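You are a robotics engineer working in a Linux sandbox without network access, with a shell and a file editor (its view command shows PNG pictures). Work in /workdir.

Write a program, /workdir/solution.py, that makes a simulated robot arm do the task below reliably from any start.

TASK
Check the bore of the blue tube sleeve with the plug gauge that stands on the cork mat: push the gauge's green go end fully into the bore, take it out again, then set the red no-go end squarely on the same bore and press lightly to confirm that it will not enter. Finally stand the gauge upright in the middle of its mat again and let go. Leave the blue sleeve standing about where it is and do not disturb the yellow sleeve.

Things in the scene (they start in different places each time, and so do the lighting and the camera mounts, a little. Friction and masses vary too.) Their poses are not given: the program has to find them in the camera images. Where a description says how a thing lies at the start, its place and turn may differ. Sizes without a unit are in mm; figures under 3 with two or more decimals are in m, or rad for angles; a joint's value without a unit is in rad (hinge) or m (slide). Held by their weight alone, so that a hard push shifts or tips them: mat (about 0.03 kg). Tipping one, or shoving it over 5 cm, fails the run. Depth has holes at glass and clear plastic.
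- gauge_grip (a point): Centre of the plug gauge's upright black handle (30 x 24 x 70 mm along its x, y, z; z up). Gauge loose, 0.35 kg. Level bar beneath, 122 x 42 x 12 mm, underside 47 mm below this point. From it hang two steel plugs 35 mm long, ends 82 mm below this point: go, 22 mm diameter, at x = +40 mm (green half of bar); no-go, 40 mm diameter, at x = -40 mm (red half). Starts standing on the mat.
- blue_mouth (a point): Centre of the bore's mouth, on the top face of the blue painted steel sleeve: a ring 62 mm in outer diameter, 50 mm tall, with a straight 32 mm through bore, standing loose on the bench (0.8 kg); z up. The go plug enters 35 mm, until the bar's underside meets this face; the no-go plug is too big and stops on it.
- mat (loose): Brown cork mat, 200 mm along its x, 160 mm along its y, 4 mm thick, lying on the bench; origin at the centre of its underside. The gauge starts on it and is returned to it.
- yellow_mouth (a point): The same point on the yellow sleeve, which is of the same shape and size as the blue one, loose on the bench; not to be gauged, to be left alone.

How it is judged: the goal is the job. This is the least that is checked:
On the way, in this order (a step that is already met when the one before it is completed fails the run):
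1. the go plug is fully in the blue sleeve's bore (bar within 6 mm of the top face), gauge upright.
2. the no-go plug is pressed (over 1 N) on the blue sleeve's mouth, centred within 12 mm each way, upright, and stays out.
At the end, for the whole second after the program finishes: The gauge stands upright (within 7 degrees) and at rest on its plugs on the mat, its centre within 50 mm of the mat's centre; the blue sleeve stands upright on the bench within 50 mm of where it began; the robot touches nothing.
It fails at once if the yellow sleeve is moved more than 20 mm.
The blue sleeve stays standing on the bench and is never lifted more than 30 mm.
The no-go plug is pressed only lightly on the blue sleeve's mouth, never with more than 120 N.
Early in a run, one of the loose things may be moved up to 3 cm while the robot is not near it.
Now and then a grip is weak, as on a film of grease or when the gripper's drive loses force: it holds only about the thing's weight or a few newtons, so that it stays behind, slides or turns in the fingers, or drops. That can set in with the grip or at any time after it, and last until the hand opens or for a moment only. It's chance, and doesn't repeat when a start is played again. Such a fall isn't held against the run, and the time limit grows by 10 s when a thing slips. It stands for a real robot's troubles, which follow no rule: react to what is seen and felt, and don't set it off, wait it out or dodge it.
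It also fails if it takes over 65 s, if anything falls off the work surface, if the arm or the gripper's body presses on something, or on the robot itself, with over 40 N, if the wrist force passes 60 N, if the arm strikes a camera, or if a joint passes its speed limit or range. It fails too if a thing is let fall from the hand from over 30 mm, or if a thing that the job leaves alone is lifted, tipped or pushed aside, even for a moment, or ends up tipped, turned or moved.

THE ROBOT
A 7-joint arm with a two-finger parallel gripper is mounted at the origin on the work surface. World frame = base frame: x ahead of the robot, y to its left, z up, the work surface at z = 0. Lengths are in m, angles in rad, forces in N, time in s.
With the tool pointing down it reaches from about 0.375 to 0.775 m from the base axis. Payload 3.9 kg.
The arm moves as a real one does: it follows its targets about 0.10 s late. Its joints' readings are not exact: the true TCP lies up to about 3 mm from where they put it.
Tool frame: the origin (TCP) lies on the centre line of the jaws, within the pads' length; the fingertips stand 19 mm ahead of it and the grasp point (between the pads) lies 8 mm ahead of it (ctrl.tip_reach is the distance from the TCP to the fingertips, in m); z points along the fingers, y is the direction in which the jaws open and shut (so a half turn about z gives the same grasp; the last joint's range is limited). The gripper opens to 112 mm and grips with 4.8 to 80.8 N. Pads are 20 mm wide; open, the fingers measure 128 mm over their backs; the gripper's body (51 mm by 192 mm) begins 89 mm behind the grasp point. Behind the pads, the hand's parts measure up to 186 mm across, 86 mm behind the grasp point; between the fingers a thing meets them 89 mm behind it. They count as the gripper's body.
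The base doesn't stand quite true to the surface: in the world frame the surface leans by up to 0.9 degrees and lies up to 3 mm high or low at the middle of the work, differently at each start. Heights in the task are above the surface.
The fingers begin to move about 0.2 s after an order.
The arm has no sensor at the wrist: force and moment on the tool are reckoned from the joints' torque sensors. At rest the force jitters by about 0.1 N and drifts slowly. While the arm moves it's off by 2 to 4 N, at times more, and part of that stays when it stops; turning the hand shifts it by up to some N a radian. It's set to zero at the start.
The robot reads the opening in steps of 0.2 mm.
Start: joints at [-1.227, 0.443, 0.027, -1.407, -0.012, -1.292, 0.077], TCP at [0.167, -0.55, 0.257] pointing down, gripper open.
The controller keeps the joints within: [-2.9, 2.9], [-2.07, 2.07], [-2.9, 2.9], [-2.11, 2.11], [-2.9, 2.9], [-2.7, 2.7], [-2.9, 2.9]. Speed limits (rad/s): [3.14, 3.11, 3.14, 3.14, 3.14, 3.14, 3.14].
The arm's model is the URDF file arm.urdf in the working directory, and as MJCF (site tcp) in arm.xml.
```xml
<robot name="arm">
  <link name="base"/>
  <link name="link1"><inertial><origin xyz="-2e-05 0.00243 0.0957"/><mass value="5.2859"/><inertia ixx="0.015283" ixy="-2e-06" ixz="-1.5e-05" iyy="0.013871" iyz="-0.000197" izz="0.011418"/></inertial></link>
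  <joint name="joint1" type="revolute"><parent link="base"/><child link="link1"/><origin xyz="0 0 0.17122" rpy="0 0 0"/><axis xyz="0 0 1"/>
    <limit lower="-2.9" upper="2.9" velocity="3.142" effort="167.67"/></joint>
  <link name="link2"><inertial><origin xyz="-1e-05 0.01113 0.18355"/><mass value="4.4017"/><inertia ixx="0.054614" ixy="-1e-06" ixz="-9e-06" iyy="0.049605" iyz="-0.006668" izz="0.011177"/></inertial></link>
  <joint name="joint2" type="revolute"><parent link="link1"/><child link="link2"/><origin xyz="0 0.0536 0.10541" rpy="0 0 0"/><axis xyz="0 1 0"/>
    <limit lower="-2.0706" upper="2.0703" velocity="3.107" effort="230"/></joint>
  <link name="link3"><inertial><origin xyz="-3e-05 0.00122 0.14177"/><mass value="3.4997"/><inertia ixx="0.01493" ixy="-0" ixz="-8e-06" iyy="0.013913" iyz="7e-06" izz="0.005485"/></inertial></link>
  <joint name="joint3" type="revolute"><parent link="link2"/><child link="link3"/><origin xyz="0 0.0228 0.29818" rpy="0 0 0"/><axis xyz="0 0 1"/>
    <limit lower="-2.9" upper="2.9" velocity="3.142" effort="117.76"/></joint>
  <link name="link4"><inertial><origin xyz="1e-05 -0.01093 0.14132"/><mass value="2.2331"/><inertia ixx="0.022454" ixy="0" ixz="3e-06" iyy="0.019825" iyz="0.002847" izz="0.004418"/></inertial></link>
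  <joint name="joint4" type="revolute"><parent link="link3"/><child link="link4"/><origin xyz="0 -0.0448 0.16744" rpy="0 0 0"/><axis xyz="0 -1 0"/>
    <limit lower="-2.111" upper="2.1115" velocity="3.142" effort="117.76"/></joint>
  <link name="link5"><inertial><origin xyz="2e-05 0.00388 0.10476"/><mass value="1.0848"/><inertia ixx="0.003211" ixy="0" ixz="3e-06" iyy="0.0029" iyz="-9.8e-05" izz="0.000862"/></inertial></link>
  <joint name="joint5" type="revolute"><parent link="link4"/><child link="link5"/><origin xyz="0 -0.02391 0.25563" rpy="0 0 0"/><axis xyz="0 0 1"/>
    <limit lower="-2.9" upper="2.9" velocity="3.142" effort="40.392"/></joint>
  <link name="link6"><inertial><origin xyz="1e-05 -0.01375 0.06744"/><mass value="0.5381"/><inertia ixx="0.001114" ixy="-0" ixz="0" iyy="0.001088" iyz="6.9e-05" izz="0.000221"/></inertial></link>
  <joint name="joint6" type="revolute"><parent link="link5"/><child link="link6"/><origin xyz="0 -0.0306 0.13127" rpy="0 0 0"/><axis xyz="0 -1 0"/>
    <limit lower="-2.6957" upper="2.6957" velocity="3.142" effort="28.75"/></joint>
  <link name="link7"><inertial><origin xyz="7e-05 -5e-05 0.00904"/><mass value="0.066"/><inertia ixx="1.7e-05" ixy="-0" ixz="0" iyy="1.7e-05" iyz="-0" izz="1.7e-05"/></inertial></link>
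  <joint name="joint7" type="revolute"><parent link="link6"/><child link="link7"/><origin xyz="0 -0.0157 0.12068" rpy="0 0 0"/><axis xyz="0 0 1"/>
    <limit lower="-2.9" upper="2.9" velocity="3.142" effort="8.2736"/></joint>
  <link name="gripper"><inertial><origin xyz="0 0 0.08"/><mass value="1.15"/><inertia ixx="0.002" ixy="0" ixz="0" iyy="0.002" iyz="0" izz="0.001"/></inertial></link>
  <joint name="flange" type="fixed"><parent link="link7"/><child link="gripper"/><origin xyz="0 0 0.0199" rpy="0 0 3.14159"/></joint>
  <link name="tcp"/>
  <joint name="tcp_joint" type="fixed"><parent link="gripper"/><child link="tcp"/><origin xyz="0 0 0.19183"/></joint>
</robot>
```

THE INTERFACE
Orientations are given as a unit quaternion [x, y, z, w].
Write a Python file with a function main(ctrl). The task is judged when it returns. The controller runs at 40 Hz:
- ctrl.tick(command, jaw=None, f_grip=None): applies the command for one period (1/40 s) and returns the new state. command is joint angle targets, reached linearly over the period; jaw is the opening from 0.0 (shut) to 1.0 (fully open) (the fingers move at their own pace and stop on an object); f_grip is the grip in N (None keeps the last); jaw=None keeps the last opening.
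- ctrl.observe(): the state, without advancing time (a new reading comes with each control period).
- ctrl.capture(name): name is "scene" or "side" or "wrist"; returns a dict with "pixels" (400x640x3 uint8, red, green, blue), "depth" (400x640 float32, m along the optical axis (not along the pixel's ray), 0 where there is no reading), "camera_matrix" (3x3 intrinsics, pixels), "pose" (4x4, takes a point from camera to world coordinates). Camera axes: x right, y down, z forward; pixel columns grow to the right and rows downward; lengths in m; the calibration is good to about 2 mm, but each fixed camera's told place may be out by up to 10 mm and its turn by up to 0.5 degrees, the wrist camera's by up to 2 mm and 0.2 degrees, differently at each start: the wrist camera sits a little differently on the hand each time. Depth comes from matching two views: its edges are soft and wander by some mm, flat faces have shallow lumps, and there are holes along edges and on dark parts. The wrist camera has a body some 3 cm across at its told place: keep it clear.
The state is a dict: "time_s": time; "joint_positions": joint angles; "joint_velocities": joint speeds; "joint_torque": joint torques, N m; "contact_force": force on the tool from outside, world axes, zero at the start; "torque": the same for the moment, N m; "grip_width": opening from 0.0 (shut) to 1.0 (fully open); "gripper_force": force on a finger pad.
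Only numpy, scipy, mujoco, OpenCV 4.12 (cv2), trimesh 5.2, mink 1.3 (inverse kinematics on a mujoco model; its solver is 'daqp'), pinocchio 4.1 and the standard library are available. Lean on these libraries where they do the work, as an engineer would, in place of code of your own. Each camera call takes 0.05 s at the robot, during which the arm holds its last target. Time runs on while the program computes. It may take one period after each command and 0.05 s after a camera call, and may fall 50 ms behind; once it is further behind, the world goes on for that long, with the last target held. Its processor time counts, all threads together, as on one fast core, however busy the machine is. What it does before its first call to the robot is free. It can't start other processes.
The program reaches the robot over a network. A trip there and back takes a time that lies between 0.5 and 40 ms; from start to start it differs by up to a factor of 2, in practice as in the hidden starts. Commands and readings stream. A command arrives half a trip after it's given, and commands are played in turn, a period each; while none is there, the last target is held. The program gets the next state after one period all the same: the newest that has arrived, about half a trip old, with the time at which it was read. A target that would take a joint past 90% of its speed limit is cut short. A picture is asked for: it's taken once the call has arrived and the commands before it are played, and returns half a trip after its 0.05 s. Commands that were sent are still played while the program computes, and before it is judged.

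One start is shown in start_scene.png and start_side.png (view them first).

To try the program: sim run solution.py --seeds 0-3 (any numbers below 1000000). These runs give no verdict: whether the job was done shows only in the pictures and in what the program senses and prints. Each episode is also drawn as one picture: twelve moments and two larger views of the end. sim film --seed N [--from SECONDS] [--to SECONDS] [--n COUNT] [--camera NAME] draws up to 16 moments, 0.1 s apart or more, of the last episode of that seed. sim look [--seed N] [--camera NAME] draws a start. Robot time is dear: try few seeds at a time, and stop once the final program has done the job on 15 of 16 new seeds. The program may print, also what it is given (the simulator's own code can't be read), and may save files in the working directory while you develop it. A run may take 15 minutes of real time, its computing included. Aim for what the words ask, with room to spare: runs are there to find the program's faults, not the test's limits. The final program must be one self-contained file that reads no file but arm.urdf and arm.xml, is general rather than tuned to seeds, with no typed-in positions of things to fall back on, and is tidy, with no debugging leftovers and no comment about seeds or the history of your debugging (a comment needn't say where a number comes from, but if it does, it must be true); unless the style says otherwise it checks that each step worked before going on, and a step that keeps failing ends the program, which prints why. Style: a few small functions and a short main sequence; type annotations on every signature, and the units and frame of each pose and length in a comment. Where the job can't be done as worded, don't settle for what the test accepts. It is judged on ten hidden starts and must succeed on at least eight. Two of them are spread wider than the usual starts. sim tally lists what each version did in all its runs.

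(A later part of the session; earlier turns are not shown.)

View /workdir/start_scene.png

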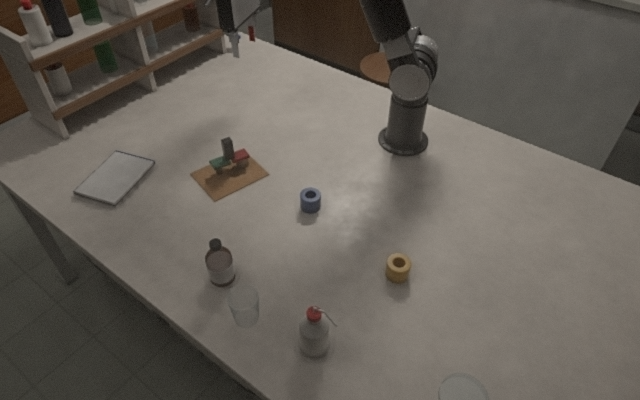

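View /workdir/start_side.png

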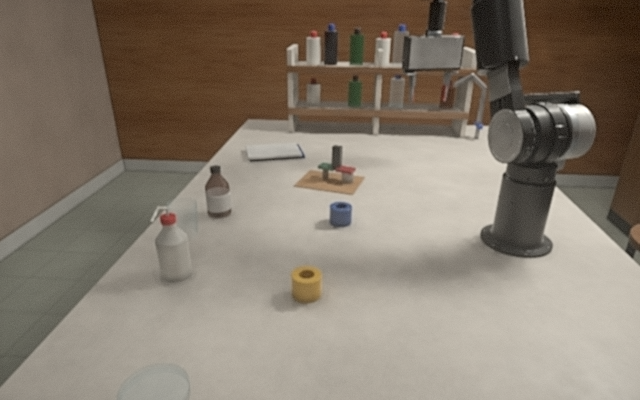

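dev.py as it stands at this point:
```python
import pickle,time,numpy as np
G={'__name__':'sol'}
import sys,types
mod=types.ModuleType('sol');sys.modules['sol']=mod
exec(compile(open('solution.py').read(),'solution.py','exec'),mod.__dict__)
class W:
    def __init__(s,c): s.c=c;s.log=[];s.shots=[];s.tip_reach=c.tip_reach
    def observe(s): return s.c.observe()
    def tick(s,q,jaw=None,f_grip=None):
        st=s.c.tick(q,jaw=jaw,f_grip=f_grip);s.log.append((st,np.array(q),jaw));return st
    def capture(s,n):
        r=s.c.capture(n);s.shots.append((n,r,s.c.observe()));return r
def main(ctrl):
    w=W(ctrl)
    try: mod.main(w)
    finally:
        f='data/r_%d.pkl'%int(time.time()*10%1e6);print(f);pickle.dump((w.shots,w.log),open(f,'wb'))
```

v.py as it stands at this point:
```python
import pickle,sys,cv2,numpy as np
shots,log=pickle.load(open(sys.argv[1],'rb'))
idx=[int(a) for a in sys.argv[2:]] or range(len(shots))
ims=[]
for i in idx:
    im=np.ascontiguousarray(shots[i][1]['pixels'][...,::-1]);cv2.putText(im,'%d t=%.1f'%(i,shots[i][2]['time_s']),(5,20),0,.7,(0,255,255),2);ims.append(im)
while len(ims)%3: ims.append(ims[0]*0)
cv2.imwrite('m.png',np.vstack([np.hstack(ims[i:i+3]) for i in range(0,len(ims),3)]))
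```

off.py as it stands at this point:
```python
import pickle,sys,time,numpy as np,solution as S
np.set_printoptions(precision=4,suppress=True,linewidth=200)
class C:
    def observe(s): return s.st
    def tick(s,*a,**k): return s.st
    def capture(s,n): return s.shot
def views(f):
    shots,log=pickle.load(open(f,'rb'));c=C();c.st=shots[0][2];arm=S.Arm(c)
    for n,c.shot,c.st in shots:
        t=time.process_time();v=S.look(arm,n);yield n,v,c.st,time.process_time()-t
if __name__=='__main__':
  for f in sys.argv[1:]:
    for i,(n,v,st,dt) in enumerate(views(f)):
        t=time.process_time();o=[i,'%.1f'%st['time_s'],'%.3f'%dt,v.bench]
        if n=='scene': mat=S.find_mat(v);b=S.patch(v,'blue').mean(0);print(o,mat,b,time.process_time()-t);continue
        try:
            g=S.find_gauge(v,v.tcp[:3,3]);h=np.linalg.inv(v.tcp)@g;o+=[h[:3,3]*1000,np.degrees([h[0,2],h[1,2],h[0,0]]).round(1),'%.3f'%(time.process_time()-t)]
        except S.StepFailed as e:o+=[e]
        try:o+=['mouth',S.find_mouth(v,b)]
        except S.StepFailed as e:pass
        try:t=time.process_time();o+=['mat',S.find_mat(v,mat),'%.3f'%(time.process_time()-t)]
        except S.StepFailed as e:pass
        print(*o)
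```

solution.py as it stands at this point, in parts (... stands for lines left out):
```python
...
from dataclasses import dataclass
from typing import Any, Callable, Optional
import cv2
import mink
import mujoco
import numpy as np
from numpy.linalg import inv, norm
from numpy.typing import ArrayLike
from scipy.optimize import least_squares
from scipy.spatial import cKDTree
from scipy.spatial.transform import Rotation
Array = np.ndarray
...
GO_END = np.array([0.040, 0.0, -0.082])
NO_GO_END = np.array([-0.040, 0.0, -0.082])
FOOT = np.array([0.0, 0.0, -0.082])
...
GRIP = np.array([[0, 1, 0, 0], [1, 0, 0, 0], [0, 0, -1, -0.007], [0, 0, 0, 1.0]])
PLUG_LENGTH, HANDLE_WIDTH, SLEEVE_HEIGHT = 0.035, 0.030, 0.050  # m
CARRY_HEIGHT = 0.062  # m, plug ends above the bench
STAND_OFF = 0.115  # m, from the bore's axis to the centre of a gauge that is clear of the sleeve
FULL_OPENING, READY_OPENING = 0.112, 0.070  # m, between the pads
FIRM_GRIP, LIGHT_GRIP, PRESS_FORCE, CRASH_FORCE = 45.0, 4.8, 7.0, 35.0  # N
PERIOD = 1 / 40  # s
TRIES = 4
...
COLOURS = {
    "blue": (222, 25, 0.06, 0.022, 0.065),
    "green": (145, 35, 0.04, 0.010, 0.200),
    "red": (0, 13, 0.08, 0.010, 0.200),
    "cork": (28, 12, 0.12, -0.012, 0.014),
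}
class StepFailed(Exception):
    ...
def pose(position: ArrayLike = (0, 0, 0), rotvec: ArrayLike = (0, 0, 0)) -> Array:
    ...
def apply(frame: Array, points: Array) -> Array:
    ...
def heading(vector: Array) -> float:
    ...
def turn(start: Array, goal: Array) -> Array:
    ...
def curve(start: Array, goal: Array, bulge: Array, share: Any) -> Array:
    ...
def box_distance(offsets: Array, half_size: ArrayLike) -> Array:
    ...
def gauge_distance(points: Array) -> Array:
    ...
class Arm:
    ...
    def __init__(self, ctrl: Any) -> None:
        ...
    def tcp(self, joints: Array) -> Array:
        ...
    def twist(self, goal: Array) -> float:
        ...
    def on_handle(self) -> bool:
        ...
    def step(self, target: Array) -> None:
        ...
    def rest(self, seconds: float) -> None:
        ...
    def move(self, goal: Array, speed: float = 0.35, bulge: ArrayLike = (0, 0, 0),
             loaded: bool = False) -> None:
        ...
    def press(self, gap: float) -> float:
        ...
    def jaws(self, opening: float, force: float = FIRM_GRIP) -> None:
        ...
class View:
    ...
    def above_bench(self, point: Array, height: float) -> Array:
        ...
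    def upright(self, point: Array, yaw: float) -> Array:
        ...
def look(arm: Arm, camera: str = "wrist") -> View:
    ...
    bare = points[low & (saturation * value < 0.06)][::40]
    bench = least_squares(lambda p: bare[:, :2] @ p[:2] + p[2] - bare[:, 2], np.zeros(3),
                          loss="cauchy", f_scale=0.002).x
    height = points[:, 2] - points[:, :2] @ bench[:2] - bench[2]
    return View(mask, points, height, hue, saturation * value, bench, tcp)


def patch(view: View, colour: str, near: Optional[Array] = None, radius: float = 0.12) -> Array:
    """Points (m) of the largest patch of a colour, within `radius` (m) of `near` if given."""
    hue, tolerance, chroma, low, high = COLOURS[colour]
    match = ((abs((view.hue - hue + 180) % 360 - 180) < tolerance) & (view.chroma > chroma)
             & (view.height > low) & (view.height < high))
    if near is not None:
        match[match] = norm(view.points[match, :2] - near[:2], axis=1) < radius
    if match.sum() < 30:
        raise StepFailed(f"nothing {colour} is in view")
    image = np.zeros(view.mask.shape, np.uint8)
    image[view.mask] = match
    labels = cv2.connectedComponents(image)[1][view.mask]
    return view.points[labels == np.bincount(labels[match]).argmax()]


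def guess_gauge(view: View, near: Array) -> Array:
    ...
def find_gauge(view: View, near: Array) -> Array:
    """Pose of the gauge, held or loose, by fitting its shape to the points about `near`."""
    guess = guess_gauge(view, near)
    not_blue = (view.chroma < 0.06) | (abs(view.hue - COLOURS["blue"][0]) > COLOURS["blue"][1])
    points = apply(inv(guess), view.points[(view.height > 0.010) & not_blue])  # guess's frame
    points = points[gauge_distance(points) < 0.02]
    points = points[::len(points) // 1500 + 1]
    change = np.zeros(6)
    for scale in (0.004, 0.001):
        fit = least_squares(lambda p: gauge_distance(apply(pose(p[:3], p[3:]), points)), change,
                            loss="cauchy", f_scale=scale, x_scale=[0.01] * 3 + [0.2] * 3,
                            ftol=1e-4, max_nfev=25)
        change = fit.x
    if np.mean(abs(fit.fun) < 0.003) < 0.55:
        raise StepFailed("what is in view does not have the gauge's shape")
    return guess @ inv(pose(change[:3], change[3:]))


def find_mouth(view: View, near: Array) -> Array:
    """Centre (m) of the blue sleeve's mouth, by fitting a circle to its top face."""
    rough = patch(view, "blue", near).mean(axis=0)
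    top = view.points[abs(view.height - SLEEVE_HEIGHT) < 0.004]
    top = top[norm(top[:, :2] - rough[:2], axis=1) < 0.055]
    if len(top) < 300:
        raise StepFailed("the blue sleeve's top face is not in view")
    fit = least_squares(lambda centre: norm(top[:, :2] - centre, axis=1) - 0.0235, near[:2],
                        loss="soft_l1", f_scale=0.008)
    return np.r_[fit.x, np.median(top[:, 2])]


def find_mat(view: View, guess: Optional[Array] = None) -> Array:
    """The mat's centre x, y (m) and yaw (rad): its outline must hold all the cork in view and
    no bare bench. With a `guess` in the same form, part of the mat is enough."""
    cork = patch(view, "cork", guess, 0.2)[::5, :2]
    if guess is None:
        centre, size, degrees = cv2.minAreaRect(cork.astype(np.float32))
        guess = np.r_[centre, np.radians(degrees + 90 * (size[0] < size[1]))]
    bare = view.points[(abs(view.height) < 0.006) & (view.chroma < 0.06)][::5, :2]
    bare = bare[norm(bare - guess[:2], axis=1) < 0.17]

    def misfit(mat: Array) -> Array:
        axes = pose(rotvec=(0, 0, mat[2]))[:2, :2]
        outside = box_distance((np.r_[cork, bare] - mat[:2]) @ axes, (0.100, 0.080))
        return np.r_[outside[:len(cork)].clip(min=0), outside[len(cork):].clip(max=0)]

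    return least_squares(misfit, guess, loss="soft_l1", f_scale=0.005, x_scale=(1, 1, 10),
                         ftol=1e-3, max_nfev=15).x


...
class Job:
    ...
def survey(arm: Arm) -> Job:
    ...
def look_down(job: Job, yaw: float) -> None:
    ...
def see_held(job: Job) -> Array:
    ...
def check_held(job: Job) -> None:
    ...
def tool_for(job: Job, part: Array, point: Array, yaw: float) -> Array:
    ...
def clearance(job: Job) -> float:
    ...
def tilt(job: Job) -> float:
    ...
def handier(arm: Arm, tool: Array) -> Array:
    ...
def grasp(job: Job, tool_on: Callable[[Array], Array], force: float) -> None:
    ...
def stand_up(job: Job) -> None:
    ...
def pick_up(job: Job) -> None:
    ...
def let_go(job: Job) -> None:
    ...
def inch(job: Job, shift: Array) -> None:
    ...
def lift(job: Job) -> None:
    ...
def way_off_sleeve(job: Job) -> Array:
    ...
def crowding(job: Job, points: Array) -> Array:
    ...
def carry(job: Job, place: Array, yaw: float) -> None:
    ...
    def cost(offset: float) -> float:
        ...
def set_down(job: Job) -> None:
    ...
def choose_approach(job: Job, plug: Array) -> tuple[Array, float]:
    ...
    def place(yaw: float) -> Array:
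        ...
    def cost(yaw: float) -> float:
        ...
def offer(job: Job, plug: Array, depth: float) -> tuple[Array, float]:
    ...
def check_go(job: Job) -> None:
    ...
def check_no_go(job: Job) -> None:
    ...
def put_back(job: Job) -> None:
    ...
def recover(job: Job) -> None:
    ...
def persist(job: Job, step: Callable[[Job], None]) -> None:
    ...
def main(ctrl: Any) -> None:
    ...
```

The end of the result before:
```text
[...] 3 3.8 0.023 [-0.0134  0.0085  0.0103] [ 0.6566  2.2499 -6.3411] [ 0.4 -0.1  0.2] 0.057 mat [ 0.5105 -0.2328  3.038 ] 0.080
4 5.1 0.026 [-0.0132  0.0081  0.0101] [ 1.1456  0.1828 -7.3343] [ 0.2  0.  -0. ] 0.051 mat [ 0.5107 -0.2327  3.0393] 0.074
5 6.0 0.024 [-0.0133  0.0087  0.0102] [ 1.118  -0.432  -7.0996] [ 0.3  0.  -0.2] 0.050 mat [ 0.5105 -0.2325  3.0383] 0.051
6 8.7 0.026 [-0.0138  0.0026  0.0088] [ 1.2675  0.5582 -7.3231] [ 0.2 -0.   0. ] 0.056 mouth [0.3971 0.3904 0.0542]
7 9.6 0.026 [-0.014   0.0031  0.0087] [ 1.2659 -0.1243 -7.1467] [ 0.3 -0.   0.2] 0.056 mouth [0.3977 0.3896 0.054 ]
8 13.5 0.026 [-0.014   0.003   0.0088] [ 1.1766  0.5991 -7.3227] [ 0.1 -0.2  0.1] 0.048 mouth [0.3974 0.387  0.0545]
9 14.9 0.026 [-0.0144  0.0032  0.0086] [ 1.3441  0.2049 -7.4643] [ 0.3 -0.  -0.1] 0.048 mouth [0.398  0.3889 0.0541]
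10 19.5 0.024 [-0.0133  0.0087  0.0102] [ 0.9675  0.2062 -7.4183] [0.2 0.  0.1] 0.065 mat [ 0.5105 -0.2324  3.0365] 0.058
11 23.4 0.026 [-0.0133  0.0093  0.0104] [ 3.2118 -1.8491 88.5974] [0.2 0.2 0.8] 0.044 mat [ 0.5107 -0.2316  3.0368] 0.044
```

```bash
cd /workdir; sim run dev.py --seeds 10-13
```

```text
seed 10: ran (29.27 s, 2.1 s of it while the program computed)
  peaks (forces smoothed over 0.04 s; joint_speed as a share of its limit): {'wrist_N': 12.52, 'joint_speed': 0.59}
  printed:
    the go plug went in 0.0352 m with 14 N
    the no-go plug stopped -0.0003 m above the mouth with 13 N
    the gauge stands 0.002 m from the mat's centre, tilted 0.005 rad
    done: the go plug enters the blue sleeve's bore and the no-go plug does not
    data/r_214020.pkl
seed 11: ran (28.82 s, 2.02 s of it while the program computed)
  peaks (forces smoothed over 0.04 s; joint_speed as a share of its limit): {'wrist_N': 9.43, 'joint_speed': 0.36}
  printed:
    the go plug went in 0.0347 m with 11 N
    the no-go plug stopped -0.0003 m above the mouth with 11 N
    the gauge stands 0.001 m from the mat's centre, tilted 0.006 rad
    done: the go plug enters the blue sleeve's bore and the no-go plug does not
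    data/r_214026.pkl
seed 12: stopped at 53.90 s: the program stopped with an error, or used up its computing time (53.9 s, 3.47 s of it while the program computed)
  peaks (forces smoothed over 0.04 s; joint_speed as a share of its limit): {'wrist_N': 7.34, 'joint_speed': 0.39}
  printed:
    Traceback (most recent call last):
      File "/workdir/dev.py", line 17, in main
        f='data/r_%d.pkl'%int(time.time()*10%1e6);print(f);pickle.dump((w.shots,w.log),open(f,'wb'))
                                                           ~~~~~~~~~~~^^^^^^^^^^^^^^^^^^^^^^^^^^^^^^
    OSError: [Errno 27] File too large
    check_go at 5.5 s: the gauge slid 0.004 m and turned 0.02 rad in the hand
    check_go at 18.2 s: nothing blue is in view
    check_go at 32.3 s: nothing blue is in view
    check_go at 46.7 s: nothing blue is in view
    stopped: check_go failed 4 times
    data/r_214229.pkl
seed 13: ran (27.16 s, 1.97 s of it while the program computed)
  peaks (forces smoothed over 0.04 s; joint_speed as a share of its limit): {'wrist_N': 10.21, 'joint_speed': 0.58}
  printed:
    the go plug went in 0.0345 m with 12 N
    the no-go plug stopped 0.0002 m above the mouth with 12 N
    the gauge stands 0.002 m from the mat's centre, tilted 0.006 rad
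    done: the go plug enters the blue sleeve's bore and the no-go plug does not
    data/r_214007.pkl
seed 10 drawn, picture: /workdir/pics/film_9_10.png
seed 11 drawn, picture: /workdir/pics/film_9_11.png
seed 12 drawn, picture: /workdir/pics/film_9_12.png
seed 13 drawn, picture: /workdir/pics/film_9_13.png
4 run
```

View /workdir/pics/film_9_12.png

```bash
cd /workdir; ls -la data; cat > salvage.py <<'E'
E
sim look --seed 12 --camera scene
```

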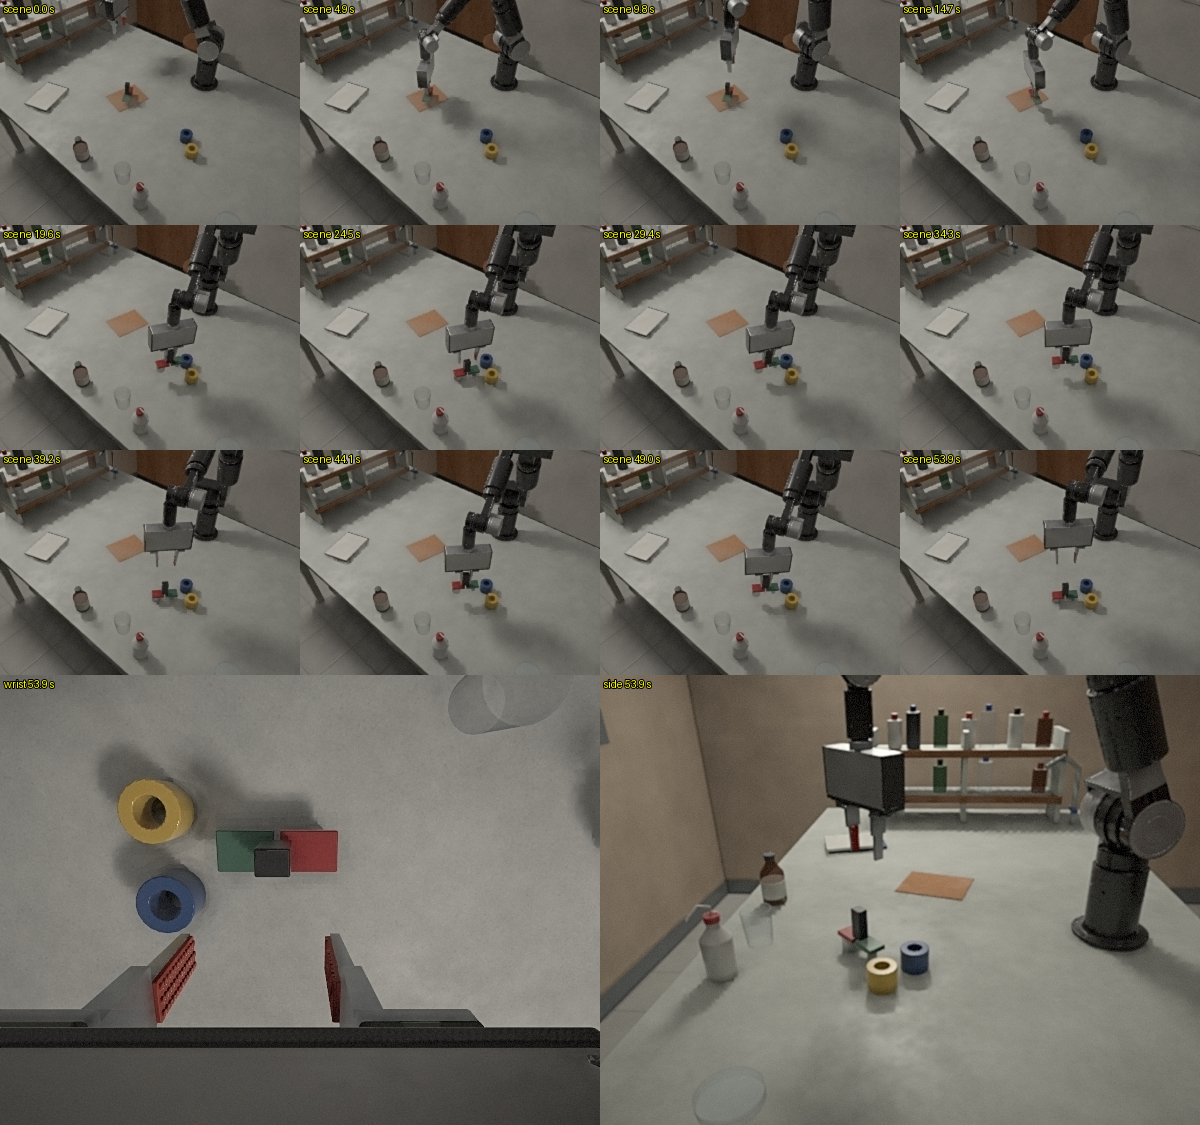

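```text
total 237716
drwxr-xr-x 2 agent agent     4096 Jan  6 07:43 .
drwxr-xr-x 4 agent agent     4096 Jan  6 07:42 ..
-rw-r--r-- 1 agent agent 10881502 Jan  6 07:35 p1_209081.pkl
-rw-r--r-- 1 agent agent 21937041 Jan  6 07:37 r_210760.pkl
-rw-r--r-- 1 agent agent 21949089 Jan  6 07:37 r_210768.pkl
-rw-r--r-- 1 agent agent 38095216 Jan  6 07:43 r_214007.pkl
-rw-r--r-- 1 agent agent 39925662 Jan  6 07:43 r_214020.pkl
-rw-r--r-- 1 agent agent 38125847 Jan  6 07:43 r_214026.pkl
-rw-r--r-- 1 agent agent 67108864 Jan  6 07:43 r_214229.pkl
-rw-r--r-- 1 agent agent  5377357 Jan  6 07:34 start_208518.pkl
picture: /workdir/pics/look_8.png
```

```bash
cd /workdir; cat > salvage.py <<'E'
import pickle
u=pickle._Unpickler(open('data/r_214229.pkl','rb'))
try:u.load()
except Exception as e:print(e)
shots=[x for st in u.metastack+[u.stack] for x in st if isinstance(x,tuple) and len(x)==3 and x[0] in('wrist','scene')]
print(len(shots));pickle.dump((shots[:16],[]),open('data/s12.pkl','wb'))
E
python salvage.py; OMP_NUM_THREADS=1 python off.py data/s12.pkl; python v.py data/s12.pkl 0 3 4 5 6 10 11 12 13; sim film --seed 12 --from 0 --to 8 --n 9 --camera side
```

View /workdir/m.png

```text

37
[0, '0.2', '0.028', array([ 0.0163, -0.0113, -0.0139])] [ 0.4185 -0.2654  2.8679] [0.458  0.1772 0.0312] 0.010798268999999971
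1 1.8 0.028 [ 0.0077  0.0004 -0.0011] [ 18.8672  15.9066 158.0731] [ 0.7  0.3 25.5] 0.048 mat [ 0.4167 -0.2618  2.8801] 0.026
2 2.7 0.025 [ 0.0089 -0.0008 -0.0016] [ 0.1586  0.8575 73.0784] [ 0.2 -0.  -0.3] 0.056 mat [ 0.4171 -0.2632  2.8812] 0.036
3 4.9 0.029 [ 0.0083 -0.0013 -0.0015] [ 0.4199 -0.9047 -6.9249] [-0.  -0.  -0.4] 0.070 mat [ 0.4168 -0.2639  2.8816] 0.047
4 5.6 0.026 [ 0.0086 -0.0014 -0.0017] [ 0.4743 -1.0896 -2.5539] [1.2 0.3 0. ] 0.064 mat [ 0.4169 -0.2639  2.8807] 0.041
5 5.9 0.028 [ 0.0088 -0.0014 -0.0017] [ 0.3675 -0.9742 -2.6372] [ 1.4  0.3 -0.4] 0.060 mat [ 0.4168 -0.2637  2.88  ] 0.043
6 9.7 0.026 [ 0.0091 -0.0006 -0.0019] [ 26.0223  -1.9958 164.002 ] [-0.  -0.   0.5] 0.045 mat [ 0.4171 -0.2623  2.8807] 0.027
7 10.6 0.027 [ 0.0089 -0.001  -0.0017] [ 0.3342  2.0939 74.6023] [ 0.5 -0.  -0.5] 0.052 mat [ 0.417  -0.2634  2.8817] 0.038
8 12.4 0.026 [ 0.0085 -0.0013 -0.0016] [ 0.6653 -1.0332 -7.5298] [-0.2  0.  -0.2] 0.060 mat [ 0.4168 -0.2638  2.8808] 0.048
9 13.1 0.026 [ 0.0086 -0.001  -0.0015] [ 1.9028 -0.7389 -5.0858] [-0.8  0.2 -0.2] 0.051 mat [ 0.4168 -0.2638  2.8806] 0.037
10 13.8 0.025 [ 0.0089 -0.0012 -0.0017] [ 1.897  -0.0251 -5.1388] [-0.7  0.2 -0.2] 0.062 mat [ 0.4167 -0.2633  2.8816] 0.036
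11 16.1 0.024 [ 0.0012 -0.0051  0.0009] [ 1.8135 -0.7399 -5.3333] [-0.6  0.2 -0.1] 0.053 mouth [0.4511 0.1761 0.0503]
12 16.8 0.025 [ 0.0013 -0.0056  0.0006] [ 1.8157 -1.2593 -5.1291] [-0.6  0.3 -0.4] 0.052 mouth [0.4508 0.176  0.05  ]
13 17.6 0.024 [ 0.001  -0.0057  0.0004] [ 1.8069 -1.1004 -5.2152] [-0.6  0.2 -0.3] 0.047 mouth [0.4768 0.2094 0.0497]
14 18.3 0.026 [ 0.0013 -0.0058  0.0005] [ 1.7724 -1.1855 -4.989 ] [-0.7  0.2 -0.1] 0.063
15 18.6 0.025 [ 0.0013 -0.0059  0.0005] [ 1.8684 -1.328  -5.3551] [-0.8  0.1 -0. ] 0.058
picture: /workdir/pics/part_0_12.png
```

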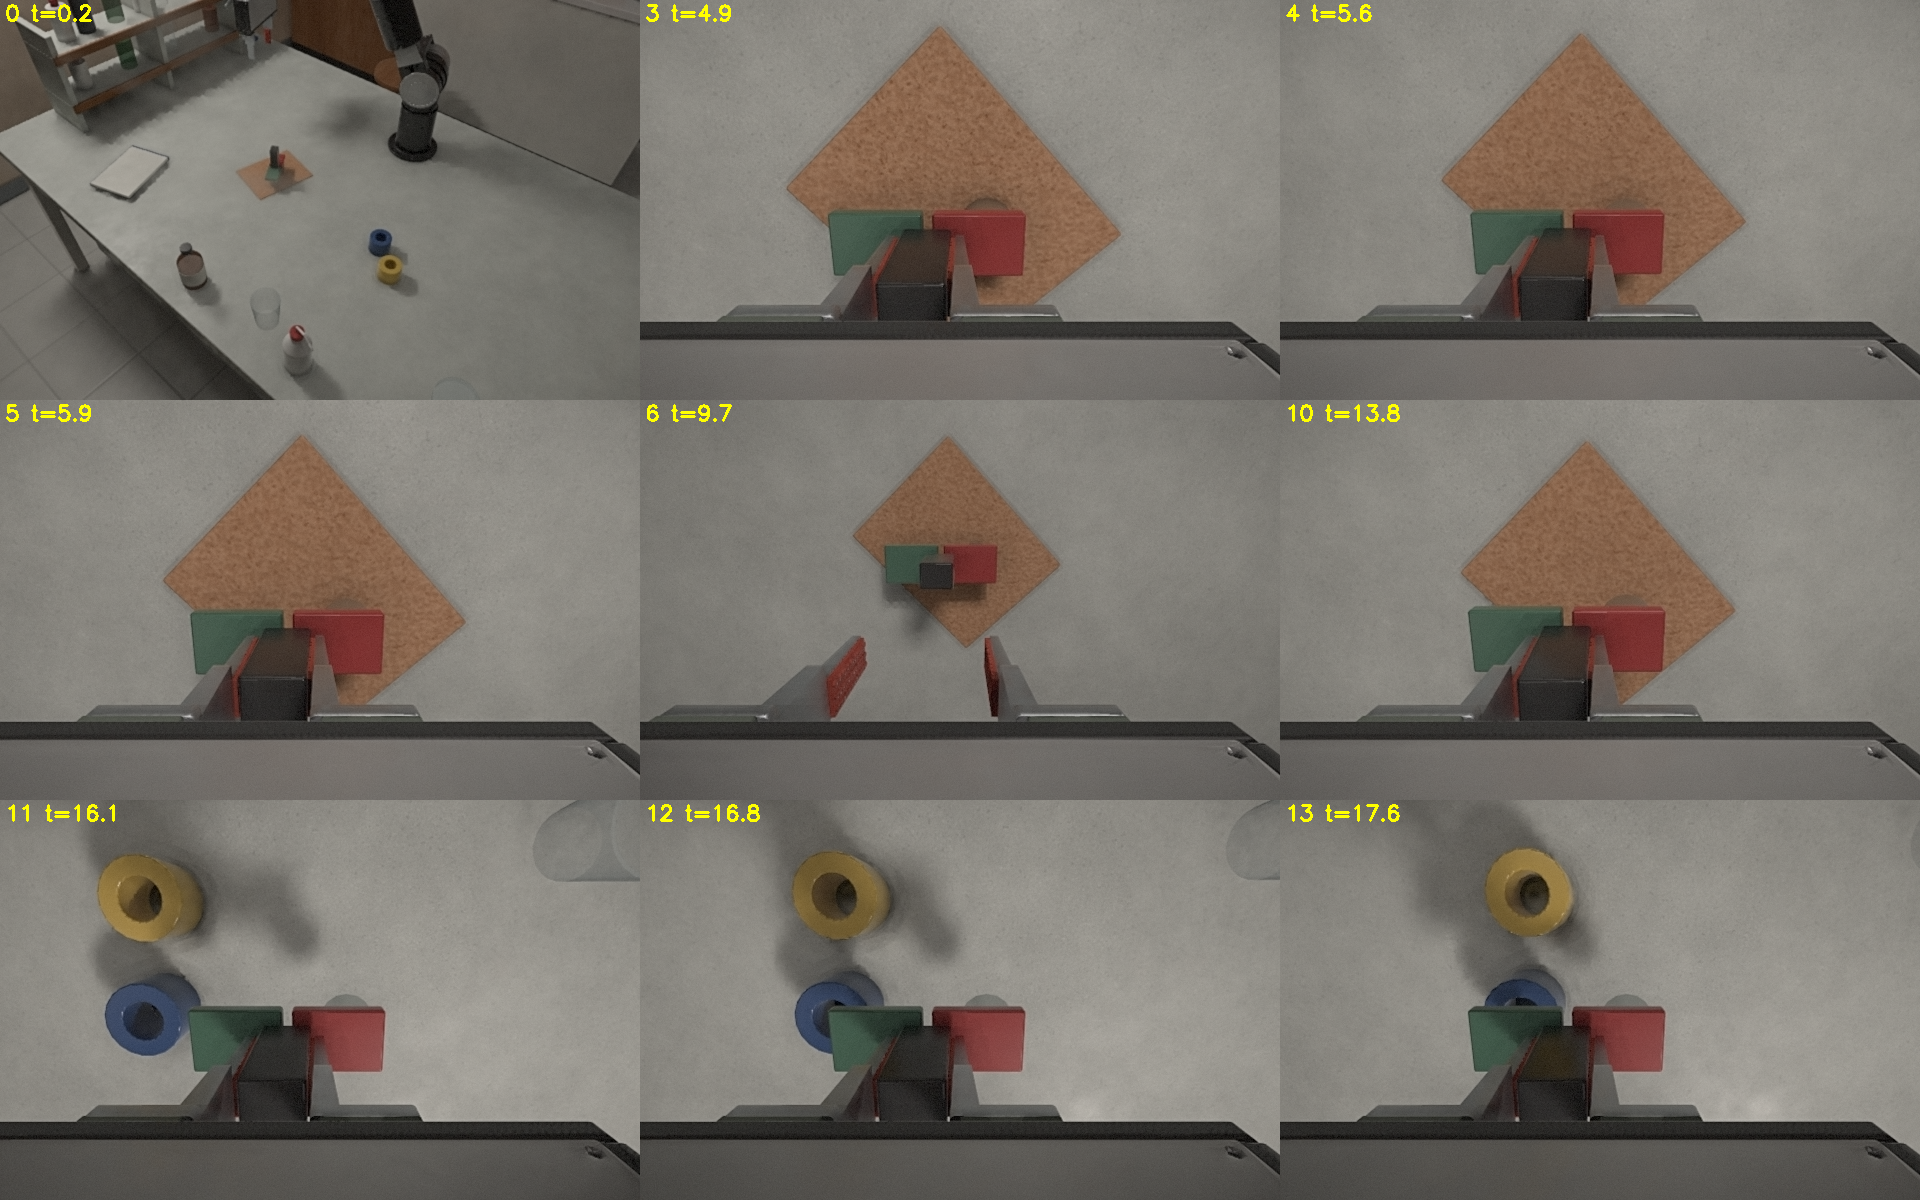

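```bash
cd /workdir; python - <<'E'
s=open('solution.py').read()
a=s.index('def find_mouth');b=s.index('def find_mat')
s=s[:a]+'''def find_mouth(view: View, near: Array) -> Array:
    """Centre (m) of the blue sleeve's mouth: starting `near` it, shift a ring until it holds
    all that is in view of the sleeve's top face."""
    rough = patch(view, "blue", near).mean(axis=0)
    top = view.points[(abs(view.height - SLEEVE_HEIGHT) < 0.004) & tinted(view, "blue")]
    top = top[norm(top[:, :2] - rough[:2], axis=1) < 0.065]
    if len(top) < 200:
        raise StepFailed("the blue sleeve's top face is not in view")

    def misfit(centre: Array) -> Array:
        return (abs(norm(top[:, :2] - centre, axis=1) - 0.0235) - 0.006).clip(min=0)

    fit = min((least_squares(misfit, start[:2], loss="soft_l1", f_scale=0.003, x_scale=0.01)
               for start in (near, rough)), key=lambda result: result.cost)
    return np.r_[fit.x, np.median(top[:, 2])]


'''+s[b:]
s=s.replace('''def patch(view''','''def tinted(view: View, colour: str) -> Array:
    """Which of the view's points have a colour."""
    hue, tolerance, chroma, _, _ = COLOURS[colour]
    return (abs((view.hue - hue + 180) % 360 - 180) < tolerance) & (view.chroma > chroma)


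def patch(view''')
s=s.replace('''    hue, tolerance, chroma, low, high = COLOURS[colour]
    match = ((abs((view.hue - hue + 180) % 360 - 180) < tolerance) & (view.chroma > chroma)
             & (view.height > low) & (view.height < high))
''','''    low, high = COLOURS[colour][3:]
    match = tinted(view, colour) & (view.height > low) & (view.height < high)
''')
s=s.replace('''    not_blue = (view.chroma < 0.06) | (abs(view.hue - COLOURS["blue"][0]) > COLOURS["blue"][1])
    points = apply(inv(guess), view.points[(view.height > 0.010) & not_blue])  # guess's frame
''','''    points = apply(inv(guess), view.points[(view.height > 0.010) & ~tinted(view, "blue")])
''')
open('solution.py','w').write(s)
s=open('off.py').read()
s=s.replace("try:o+=['mouth',S.find_mouth(v,b)]","try:b=S.find_mouth(v,b);m=S.tinted(v,'blue')&(abs(v.height-.05)<.004);o+=['mouth',b,m.sum(),np.percentile(v.chroma[m],[2,50]).round(2)]").replace(",v.bench]",",'%.1f %.1f'%(st['grip_width']*112,st['gripper_force'])]").replace("'%.3f'%(time.process_time()-t)]\n        except S.StepFailed as e:o","np.median(v.chroma[S.tinted(v,'green')&(v.height>.02)]).round(2)]\n        except S.StepFailed as e:o")
open('off.py','w').write(s)
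E
OMP_NUM_THREADS=1 python off.py data/s12.pkl data/r_2140*.pkl | cut -c1-150
```

```text
[0, '0.2', '0.035', '112.0 0.0'] [ 0.4185 -0.2654  2.8679] [0.458  0.1772 0.0312] 0.010326839000000032
1 1.8 0.033 112.0 0.0 [ 18.8672  15.9066 158.0731] [ 0.7  0.3 25.5] 0.16 mat [ 0.4167 -0.2618  2.8801] 0.024
2 2.7 0.026 112.0 0.0 [ 0.1586  0.8575 73.0784] [ 0.2 -0.  -0.3] 0.16 mat [ 0.4171 -0.2632  2.8812] 0.032
3 4.9 0.024 29.9 35.4 [ 0.4199 -0.9047 -6.9249] [-0.  -0.  -0.4] 0.16 mat [ 0.4168 -0.2639  2.8816] 0.048
4 5.6 0.026 29.9 35.4 [ 0.4743 -1.0896 -2.5539] [1.2 0.3 0. ] 0.16 mat [ 0.4169 -0.2639  2.8807] 0.036
5 5.9 0.024 29.9 35.4 [ 0.3675 -0.9742 -2.6372] [ 1.4  0.3 -0.4] 0.16 mat [ 0.4168 -0.2637  2.88  ] 0.041
6 9.7 0.023 70.1 0.0 [ 26.0223  -1.9958 164.002 ] [-0.  -0.   0.5] 0.16 mat [ 0.4171 -0.2623  2.8807] 0.024
7 10.6 0.027 70.1 0.0 [ 0.3342  2.0939 74.6023] [ 0.5 -0.  -0.5] 0.16 mat [ 0.417  -0.2634  2.8817] 0.040
8 12.4 0.025 29.7 45.0 [ 0.6653 -1.0332 -7.5298] [-0.2  0.  -0.2] 0.16 mat [ 0.4168 -0.2638  2.8808] 0.048
9 13.1 0.027 29.7 45.0 [ 1.9028 -0.7389 -5.0858] [-0.8  0.2 -0.2] 0.16 mat [ 0.4168 -0.2638  2.8806] 0.037
10 13.8 0.024 29.7 45.0 [ 1.897  -0.0251 -5.1388] [-0.7  0.2 -0.2] 0.16 mat [ 0.4167 -0.2633  2.8816] 0.039
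11 16.1 0.024 29.7 45.0 [ 1.8135 -0.7399 -5.3333] [-0.6  0.2 -0.1] 0.13 mouth [0.4504 0.1761 0.0503] 3123 [0.17 0.31]
12 16.8 0.025 29.7 45.0 [ 1.8157 -1.2593 -5.1291] [-0.6  0.3 -0.4] 0.13 mouth [0.4501 0.1756 0.05  ] 1967 [0.13 0.3 ]
13 17.6 0.024 29.7 45.0 [ 1.8069 -1.1004 -5.2152] [-0.6  0.2 -0.3] 0.13 mouth [0.4501 0.1751 0.0497] 1103 [0.14 0.24]
14 18.3 0.028 29.7 45.0 [ 1.7724 -1.1855 -4.989 ] [-0.7  0.2 -0.1] 0.14
15 18.6 0.024 29.7 45.0 [ 1.8684 -1.328  -5.3551] [-0.8  0.1 -0. ] 0.14
[0, '0.2', '0.028', '112.0 0.0'] [ 0.5746 -0.2848  2.9513] [ 0.5296 -0.0165  0.0445] 0.01137319399999992
1 1.9 0.030 112.0 0.0 [ 29.7206   9.8105 171.3174] [  0.9  -0.3 -41. ] 0.14 mat [ 0.5724 -0.2934  2.9485] 0.033
2 3.0 0.035 112.0 0.0 [-1.3409  2.9102 72.5278] [-0.2 -0.2 -1.6] 0.15 mouth [ 0.5252 -0.0242  0.0493] 1483 [0.14 0.23] mat [ 0.5729 -0.2934  2.9489] 0
3 5.2 0.025 29.7 45.0 [ 0.0592  0.1508 -7.2306] [ 0.2  0.  -0.1] 0.15 mat [ 0.574  -0.2939  2.9437] 0.072
4 5.8 0.025 29.7 45.0 [ 0.3229  0.7674 -7.2491] [ 0.  -0.   0.1] 0.15 mat [ 0.574  -0.2937  2.9426] 0.069
5 6.5 0.026 29.7 45.0 [ 0.1668  0.4558 -7.2336] [ 0.1 -0.   0.5] 0.16 mouth [ 0.5258 -0.0277  0.0481] 347 [0.11 0.18] mat [ 0.5737 -0.2934  2.9434] 0.
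6 7.6 0.031 29.7 45.0 [ 0.1077 -0.01   -7.4227] [0.1 0.  0.4] 0.15 mouth [ 0.5246 -0.0255  0.0487] 2698 [0.12 0.22] mat [ 0.5723 -0.295   2.948 ] 0.05
7 8.3 0.029 29.7 45.0 [ 0.2435 -0.4559 -7.2905] [ 0.1 -0.   0.4] 0.15 mouth [ 0.5235 -0.0264  0.0485] 1777 [0.1  0.21] mat [ 0.5723 -0.2952  2.9477] 0
8 9.0 0.026 29.7 45.0 [ 0.0302  0.7921 -7.2456] [0.2 0.1 0.1] 0.14 mouth [ 0.5238 -0.0264  0.0485] 1199 [0.11 0.21] mat [ 0.5721 -0.2955  2.951 ] 0.05
9 11.8 0.025 29.7 45.0 [ 0.1384 -0.2367 -7.3254] [0.4 0.1 0.1] 0.14 mouth [ 0.5274 -0.0247  0.0487] 1048 [0.1  0.17] mat [ 0.5714 -0.2951  2.9468] 0.0
10 12.4 0.029 29.7 45.0 [ 0.2951  0.6572 -7.0455] [ 0.1  0.  -0.3] 0.14 mouth [ 0.5244 -0.0273  0.0484] 1087 [0.07 0.17] mat [ 0.5718 -0.2953  2.9525]
11 13.1 0.025 29.7 45.0 [ 0.1397  0.9173 -7.2514] [ 0.2  0.  -0. ] 0.14 mouth [ 0.5241 -0.0266  0.0484] 1157 [0.11 0.21] mat [ 0.5719 -0.2954  2.9472]
12 13.8 0.024 29.7 45.0 [ 0.3318  0.4121 -7.3682] [0.2 0.1 0.1] 0.13 mouth [ 0.524  -0.0258  0.0483] 1145 [0.07 0.12] mat [ 0.5718 -0.2953  2.9452] 0.
13 14.6 0.024 29.7 45.0 [ 0.1193  0.1744 -7.2722] [0.2 0.  0.1] 0.13 mouth [ 0.5243 -0.0255  0.0483] 1096 [0.06 0.12] mat [ 0.5718 -0.2957  2.9461] 0.
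14 16.2 0.025 29.7 45.0 [ 0.1628  0.2425 -7.2278] [ 0.3 -0.1 -0. ] 0.13 mouth [ 0.5255 -0.0247  0.0482] 820 [0.07 0.12] mat [ 0.5717 -0.2957  2.9475] 
15 16.7 0.026 29.7 45.0 [-0.344  -0.0301 -6.2513] [0.2 0.  0. ] 0.13 mouth [ 0.5246 -0.0254  0.0483] 1141 [0.06 0.12] mat [ 0.5716 -0.2957  2.949 ] 0.
16 17.4 0.025 29.7 45.0 [ 0.0489  0.1151 -7.2328] [ 0.1 -0.   0.1] 0.13 mouth [ 0.5239 -0.025   0.0482] 2041 [0.08 0.15] mat [ 0.5715 -0.2958  2.945 ]
17 18.1 0.024 29.7 45.0 [ 0.1069  0.2002 -7.2603] [0.2 0.  0.1] 0.13 mouth [ 0.524  -0.0257  0.0483] 3001 [0.11 0.16] mat [ 0.5716 -0.2967  2.9355] 0.
18 20.8 0.029 29.7 45.0 [ 0.1392  0.6048 -7.1842] [0.1 0.  0.2] 0.15 mouth [ 0.5256 -0.0252  0.0492] 1046 [0.16 0.24] mat [ 0.5734 -0.2934  2.9454] 0.
19 21.5 0.024 29.7 45.0 [ 0.0689  0.3454 -7.2518] [ 0.3  0.1 -0.1] 0.15 mat [ 0.5741 -0.2938  2.9457] 0.063
20 25.7 0.024 70.1 0.0 [ 31.9064   2.209  164.4981] [ 0.3  0.  -0.8] 0.14 mouth [ 0.5244 -0.0244  0.049 ] 1499 [0.12 0.18] mat [ 0.5728 -0.2931  2.948
[0, '0.2', '0.019', '112.0 0.0'] [ 0.5216 -0.3288  2.8201] [0.4526 0.0623 0.0417] 0.01200411099999954
1 1.8 0.028 112.0 0.0 [ 29.3663  16.2407 164.2756] [ 0.1  0.3 39.4] 0.11 mat [ 0.5166 -0.3373  2.8587] 0.044
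2 2.9 0.027 112.0 0.0 [-3.2155  2.2279 73.4927] [ 0.7  0.  -0.2] 0.1 mat [ 0.5145 -0.338   2.8597] 0.057
3 5.1 0.028 29.7 45.0 [ 0.4187 -2.3091 -6.7531] [0.2 0.  0.2] 0.1 mat [ 0.5145 -0.3385  2.8606] 0.073
4 5.7 0.025 29.7 45.0 [ 0.6053 -0.6304 -6.7608] [0.2 0.  0.4] 0.09 mat [ 0.5144 -0.3385  2.8604] 0.071
5 6.4 0.025 29.7 45.0 [ 0.491  -1.6566 -6.787 ] [ 0.2 -0.   0. ] 0.09 mat [ 0.5142 -0.3381  2.8568] 0.067
6 9.5 0.026 29.7 45.0 [ 0.4205 -2.2089 -6.822 ] [0.4 0.1 0. ] 0.09 mouth [0.4418 0.0496 0.051 ] 2794 [0.22 0.38]
7 10.3 0.026 29.7 45.0 [ 0.5584 -1.9836 -6.8122] [0.2 0.  0. ] 0.09 mouth [0.4417 0.0504 0.0509] 1924 [0.19 0.27] mat [ 0.5098 -0.3426  2.781 ] 0.014
8 11.0 0.026 29.7 45.0 [ 0.3899 -1.1281 -6.8165] [ 0.3  0.  -0.3] 0.09 mouth [0.4418 0.0491 0.0513] 1163 [0.13 0.21] mat [ 0.5413 -0.3504  2.8003] 0.0
9 13.9 0.025 29.7 45.0 [ 0.5958 -0.3732 -6.8568] [ 0.5 -0.   0.2] 0.09 mouth [0.4427 0.0484 0.051 ] 1122 [0.09 0.17]
10 14.5 0.026 29.7 45.0 [ 0.5928 -2.4204 -6.6246] [ 0.2 -0.1  0.2] 0.09 mouth [0.4423 0.0486 0.0511] 1106 [0.1  0.18] mat [ 0.5442 -0.3524  2.8007] 0.
11 15.2 0.025 29.7 45.0 [ 0.651  -0.5962 -6.8448] [0.3 0.  0.2] 0.09 mouth [0.4417 0.0491 0.0514] 1091 [0.12 0.21] mat [ 0.5514 -0.3518  2.8412] 0.013
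12 15.9 0.024 29.7 45.0 [ 0.5392 -1.8886 -6.901 ] [ 0.2 -0.   0.1] 0.09 mouth [0.4424 0.0484 0.0515] 1060 [0.12 0.19] mat [ 0.4686 -0.3232  2.8124] 0.
13 16.5 0.025 29.7 45.0 [ 0.5409 -0.1856 -6.8124] [0.2 0.1 0.3] 0.09 mouth [0.443  0.0483 0.0515] 964 [0.13 0.19] mat [ 0.5086 -0.3366  2.8427] 0.019
14 17.1 0.028 29.7 45.0 [ 0.4532  0.6368 -6.8069] [0.2 0.1 0.2] 0.09 mouth [0.4444 0.0485 0.052 ] 1012 [0.13 0.24] mat [ 0.4882 -0.3313  2.8676] 0.021
15 18.9 0.025 29.7 45.0 [ 0.4857 -2.7928 -6.8621] [0.5 0.2 0.3] 0.09 mouth [0.4467 0.0491 0.0519] 839 [0.12 0.26] mat [ 0.5286 -0.3431  2.8392] 0.019
16 19.4 0.024 29.7 45.0 [ 0.1912 -2.7317 -6.1708] [0.4 0.1 0.3] 0.09 mouth [0.444  0.0483 0.0519] 1139 [0.11 0.25] mat [ 0.4807 -0.3282  2.8425] 0.021
17 20.1 0.025 29.7 45.0 [ 0.579  -2.7906 -6.8114] [0.2 0.  0.1] 0.09 mouth [0.4437 0.0473 0.0524] 1859 [0.18 0.34] mat [ 0.5128 -0.3382  2.8547] 0.026
18 20.9 0.025 29.7 45.0 [ 0.5355 -1.2185 -6.8159] [ 0.2  0.1 -0.1] 0.09 mouth [0.4437 0.0477 0.0526] 3189 [0.19 0.32] mat [ 0.5133 -0.3384  2.852 ] 0.
19 22.6 0.024 29.7 45.0 [ 0.4477 -2.4123 -6.7507] [0.1 0.  0.1] 0.1 mat [ 0.5136 -0.3383  2.853 ] 0.055
20 23.3 0.025 29.7 45.0 [ 0.3881 -1.5067 -6.7984] [0.2 0.1 0.1] 0.1 mat [ 0.5135 -0.3388  2.8573] 0.071
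21 27.8 0.027 70.1 0.0 [ 30.3186   2.6033 163.2456] [ 0.3 -0.   0.5] 0.11 mat [ 0.5133 -0.3377  2.8603] 0.048
[0, '0.2', '0.019', '112.0 0.0'] [ 0.4602 -0.3125  2.7207] [0.5045 0.1428 0.0417] 0.009173266000000346
1 1.7 0.024 112.0 0.0 [ 20.7621  14.5251 173.7039] [ 0.2  0.1 -2.3] 0.12 mat [ 0.4537 -0.3086  2.7616] 0.034
2 2.7 0.024 112.0 0.0 [-0.2179  0.1872 73.0364] [0.5 0.3 0.7] 0.13 mat [ 0.4546 -0.3088  2.7573] 0.057
3 4.9 0.023 29.7 45.0 [ 0.2047  0.0708 -6.7869] [-0.  -0.  -0.2] 0.09 mat [ 0.4544 -0.3094  2.7631] 0.077
4 5.6 0.024 29.7 45.0 [ 0.3693  0.4934 -6.7435] [-0.1  0.1 -0.3] 0.09 mat [ 0.4546 -0.3092  2.7568] 0.071
5 6.3 0.023 29.7 45.0 [ 0.2197  0.1609 -6.7927] [-0.1 -0.1 -0.4] 0.09 mat [ 0.4546 -0.3092  2.7582] 0.060
6 8.7 0.023 29.7 45.0 [ 0.1556  0.5084 -6.7454] [-0.  -0.  -0.2] 0.11 mouth [0.501  0.1429 0.0453] 3050 [0.16 0.34]
7 9.4 0.024 29.7 45.0 [ 0.2544  0.2015 -6.685 ] [ 0.   0.  -0.2] 0.12 mouth [0.5009 0.1433 0.0451] 1956 [0.14 0.33]
8 10.1 0.028 29.7 45.0 [ 0.105   0.9204 -6.7998] [-0.2  0.  -0.2] 0.11 mouth [0.5009 0.1426 0.0449] 1113 [0.15 0.25]
9 12.8 0.024 29.7 45.0 [ 0.3686  0.5501 -6.8107] [ 0.2  0.2 -0.4] 0.12 mouth [0.5012 0.1481 0.045 ] 942 [0.08 0.17]
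10 13.5 0.023 29.7 45.0 [ 0.2816  0.3192 -6.5517] [ 0.  -0.  -0.2] 0.12 mouth [0.5011 0.1429 0.0449] 976 [0.09 0.19]
11 14.1 0.025 29.7 45.0 [ 0.257   0.5056 -6.8046] [-0.2 -0.1 -0.2] 0.12 mouth [0.5008 0.1428 0.0449] 1103 [0.14 0.25]
12 14.9 0.025 29.7 45.0 [ 0.0918 -0.7872 -6.7992] [-0.1 -0.  -0.3] 0.12 mouth [0.5    0.1435 0.0448] 1082 [0.16 0.33]
13 15.6 0.025 29.7 45.0 [ 0.1733  0.6902 -6.8195] [-0.  -0.  -0.4] 0.12 mouth [0.5001 0.1447 0.0449] 935 [0.12 0.21]
14 17.2 0.023 29.7 45.0 [ 0.1425  0.1963 -6.8535] [ 0.2 -0.  -0.6] 0.12 mouth [0.5001 0.1447 0.0449] 843 [0.12 0.19]
15 17.8 0.024 29.7 45.0 [-0.2211 -0.1799 -5.7808] [-0.2  0.  -0.4] 0.12 mouth [0.4999 0.1442 0.045 ] 1114 [0.14 0.21]
16 18.5 0.027 29.7 45.0 [ 0.1348  0.8156 -6.8766] [-0.  -0.  -0.3] 0.12 mouth [0.4986 0.1445 0.0447] 1952 [0.15 0.35]
17 19.2 0.025 29.7 45.0 [ 0.2236  0.9217 -6.8095] [ 0.  -0.1 -0.3] 0.13 mouth [0.4991 0.1442 0.0445] 2980 [0.18 0.38]
18 22.2 0.025 29.7 45.0 [ 0.1774  1.6538 -6.8302] [-0.2  0.1 -0.1] 0.09 mat [ 0.4552 -0.3102  2.7598] 0.052
19 23.0 0.024 29.7 45.0 [ 0.2722 -0.012  -6.7929] [-0.1 -0.  -0.3] 0.09 mat [ 0.4551 -0.3099  2.7655] 0.073
20 27.3 0.023 70.1 0.0 [ 30.332   -0.0421 163.0747] [ 0.2 -0.1 -0.3] 0.12 mat [ 0.4553 -0.3091  2.7645] 0.052
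```

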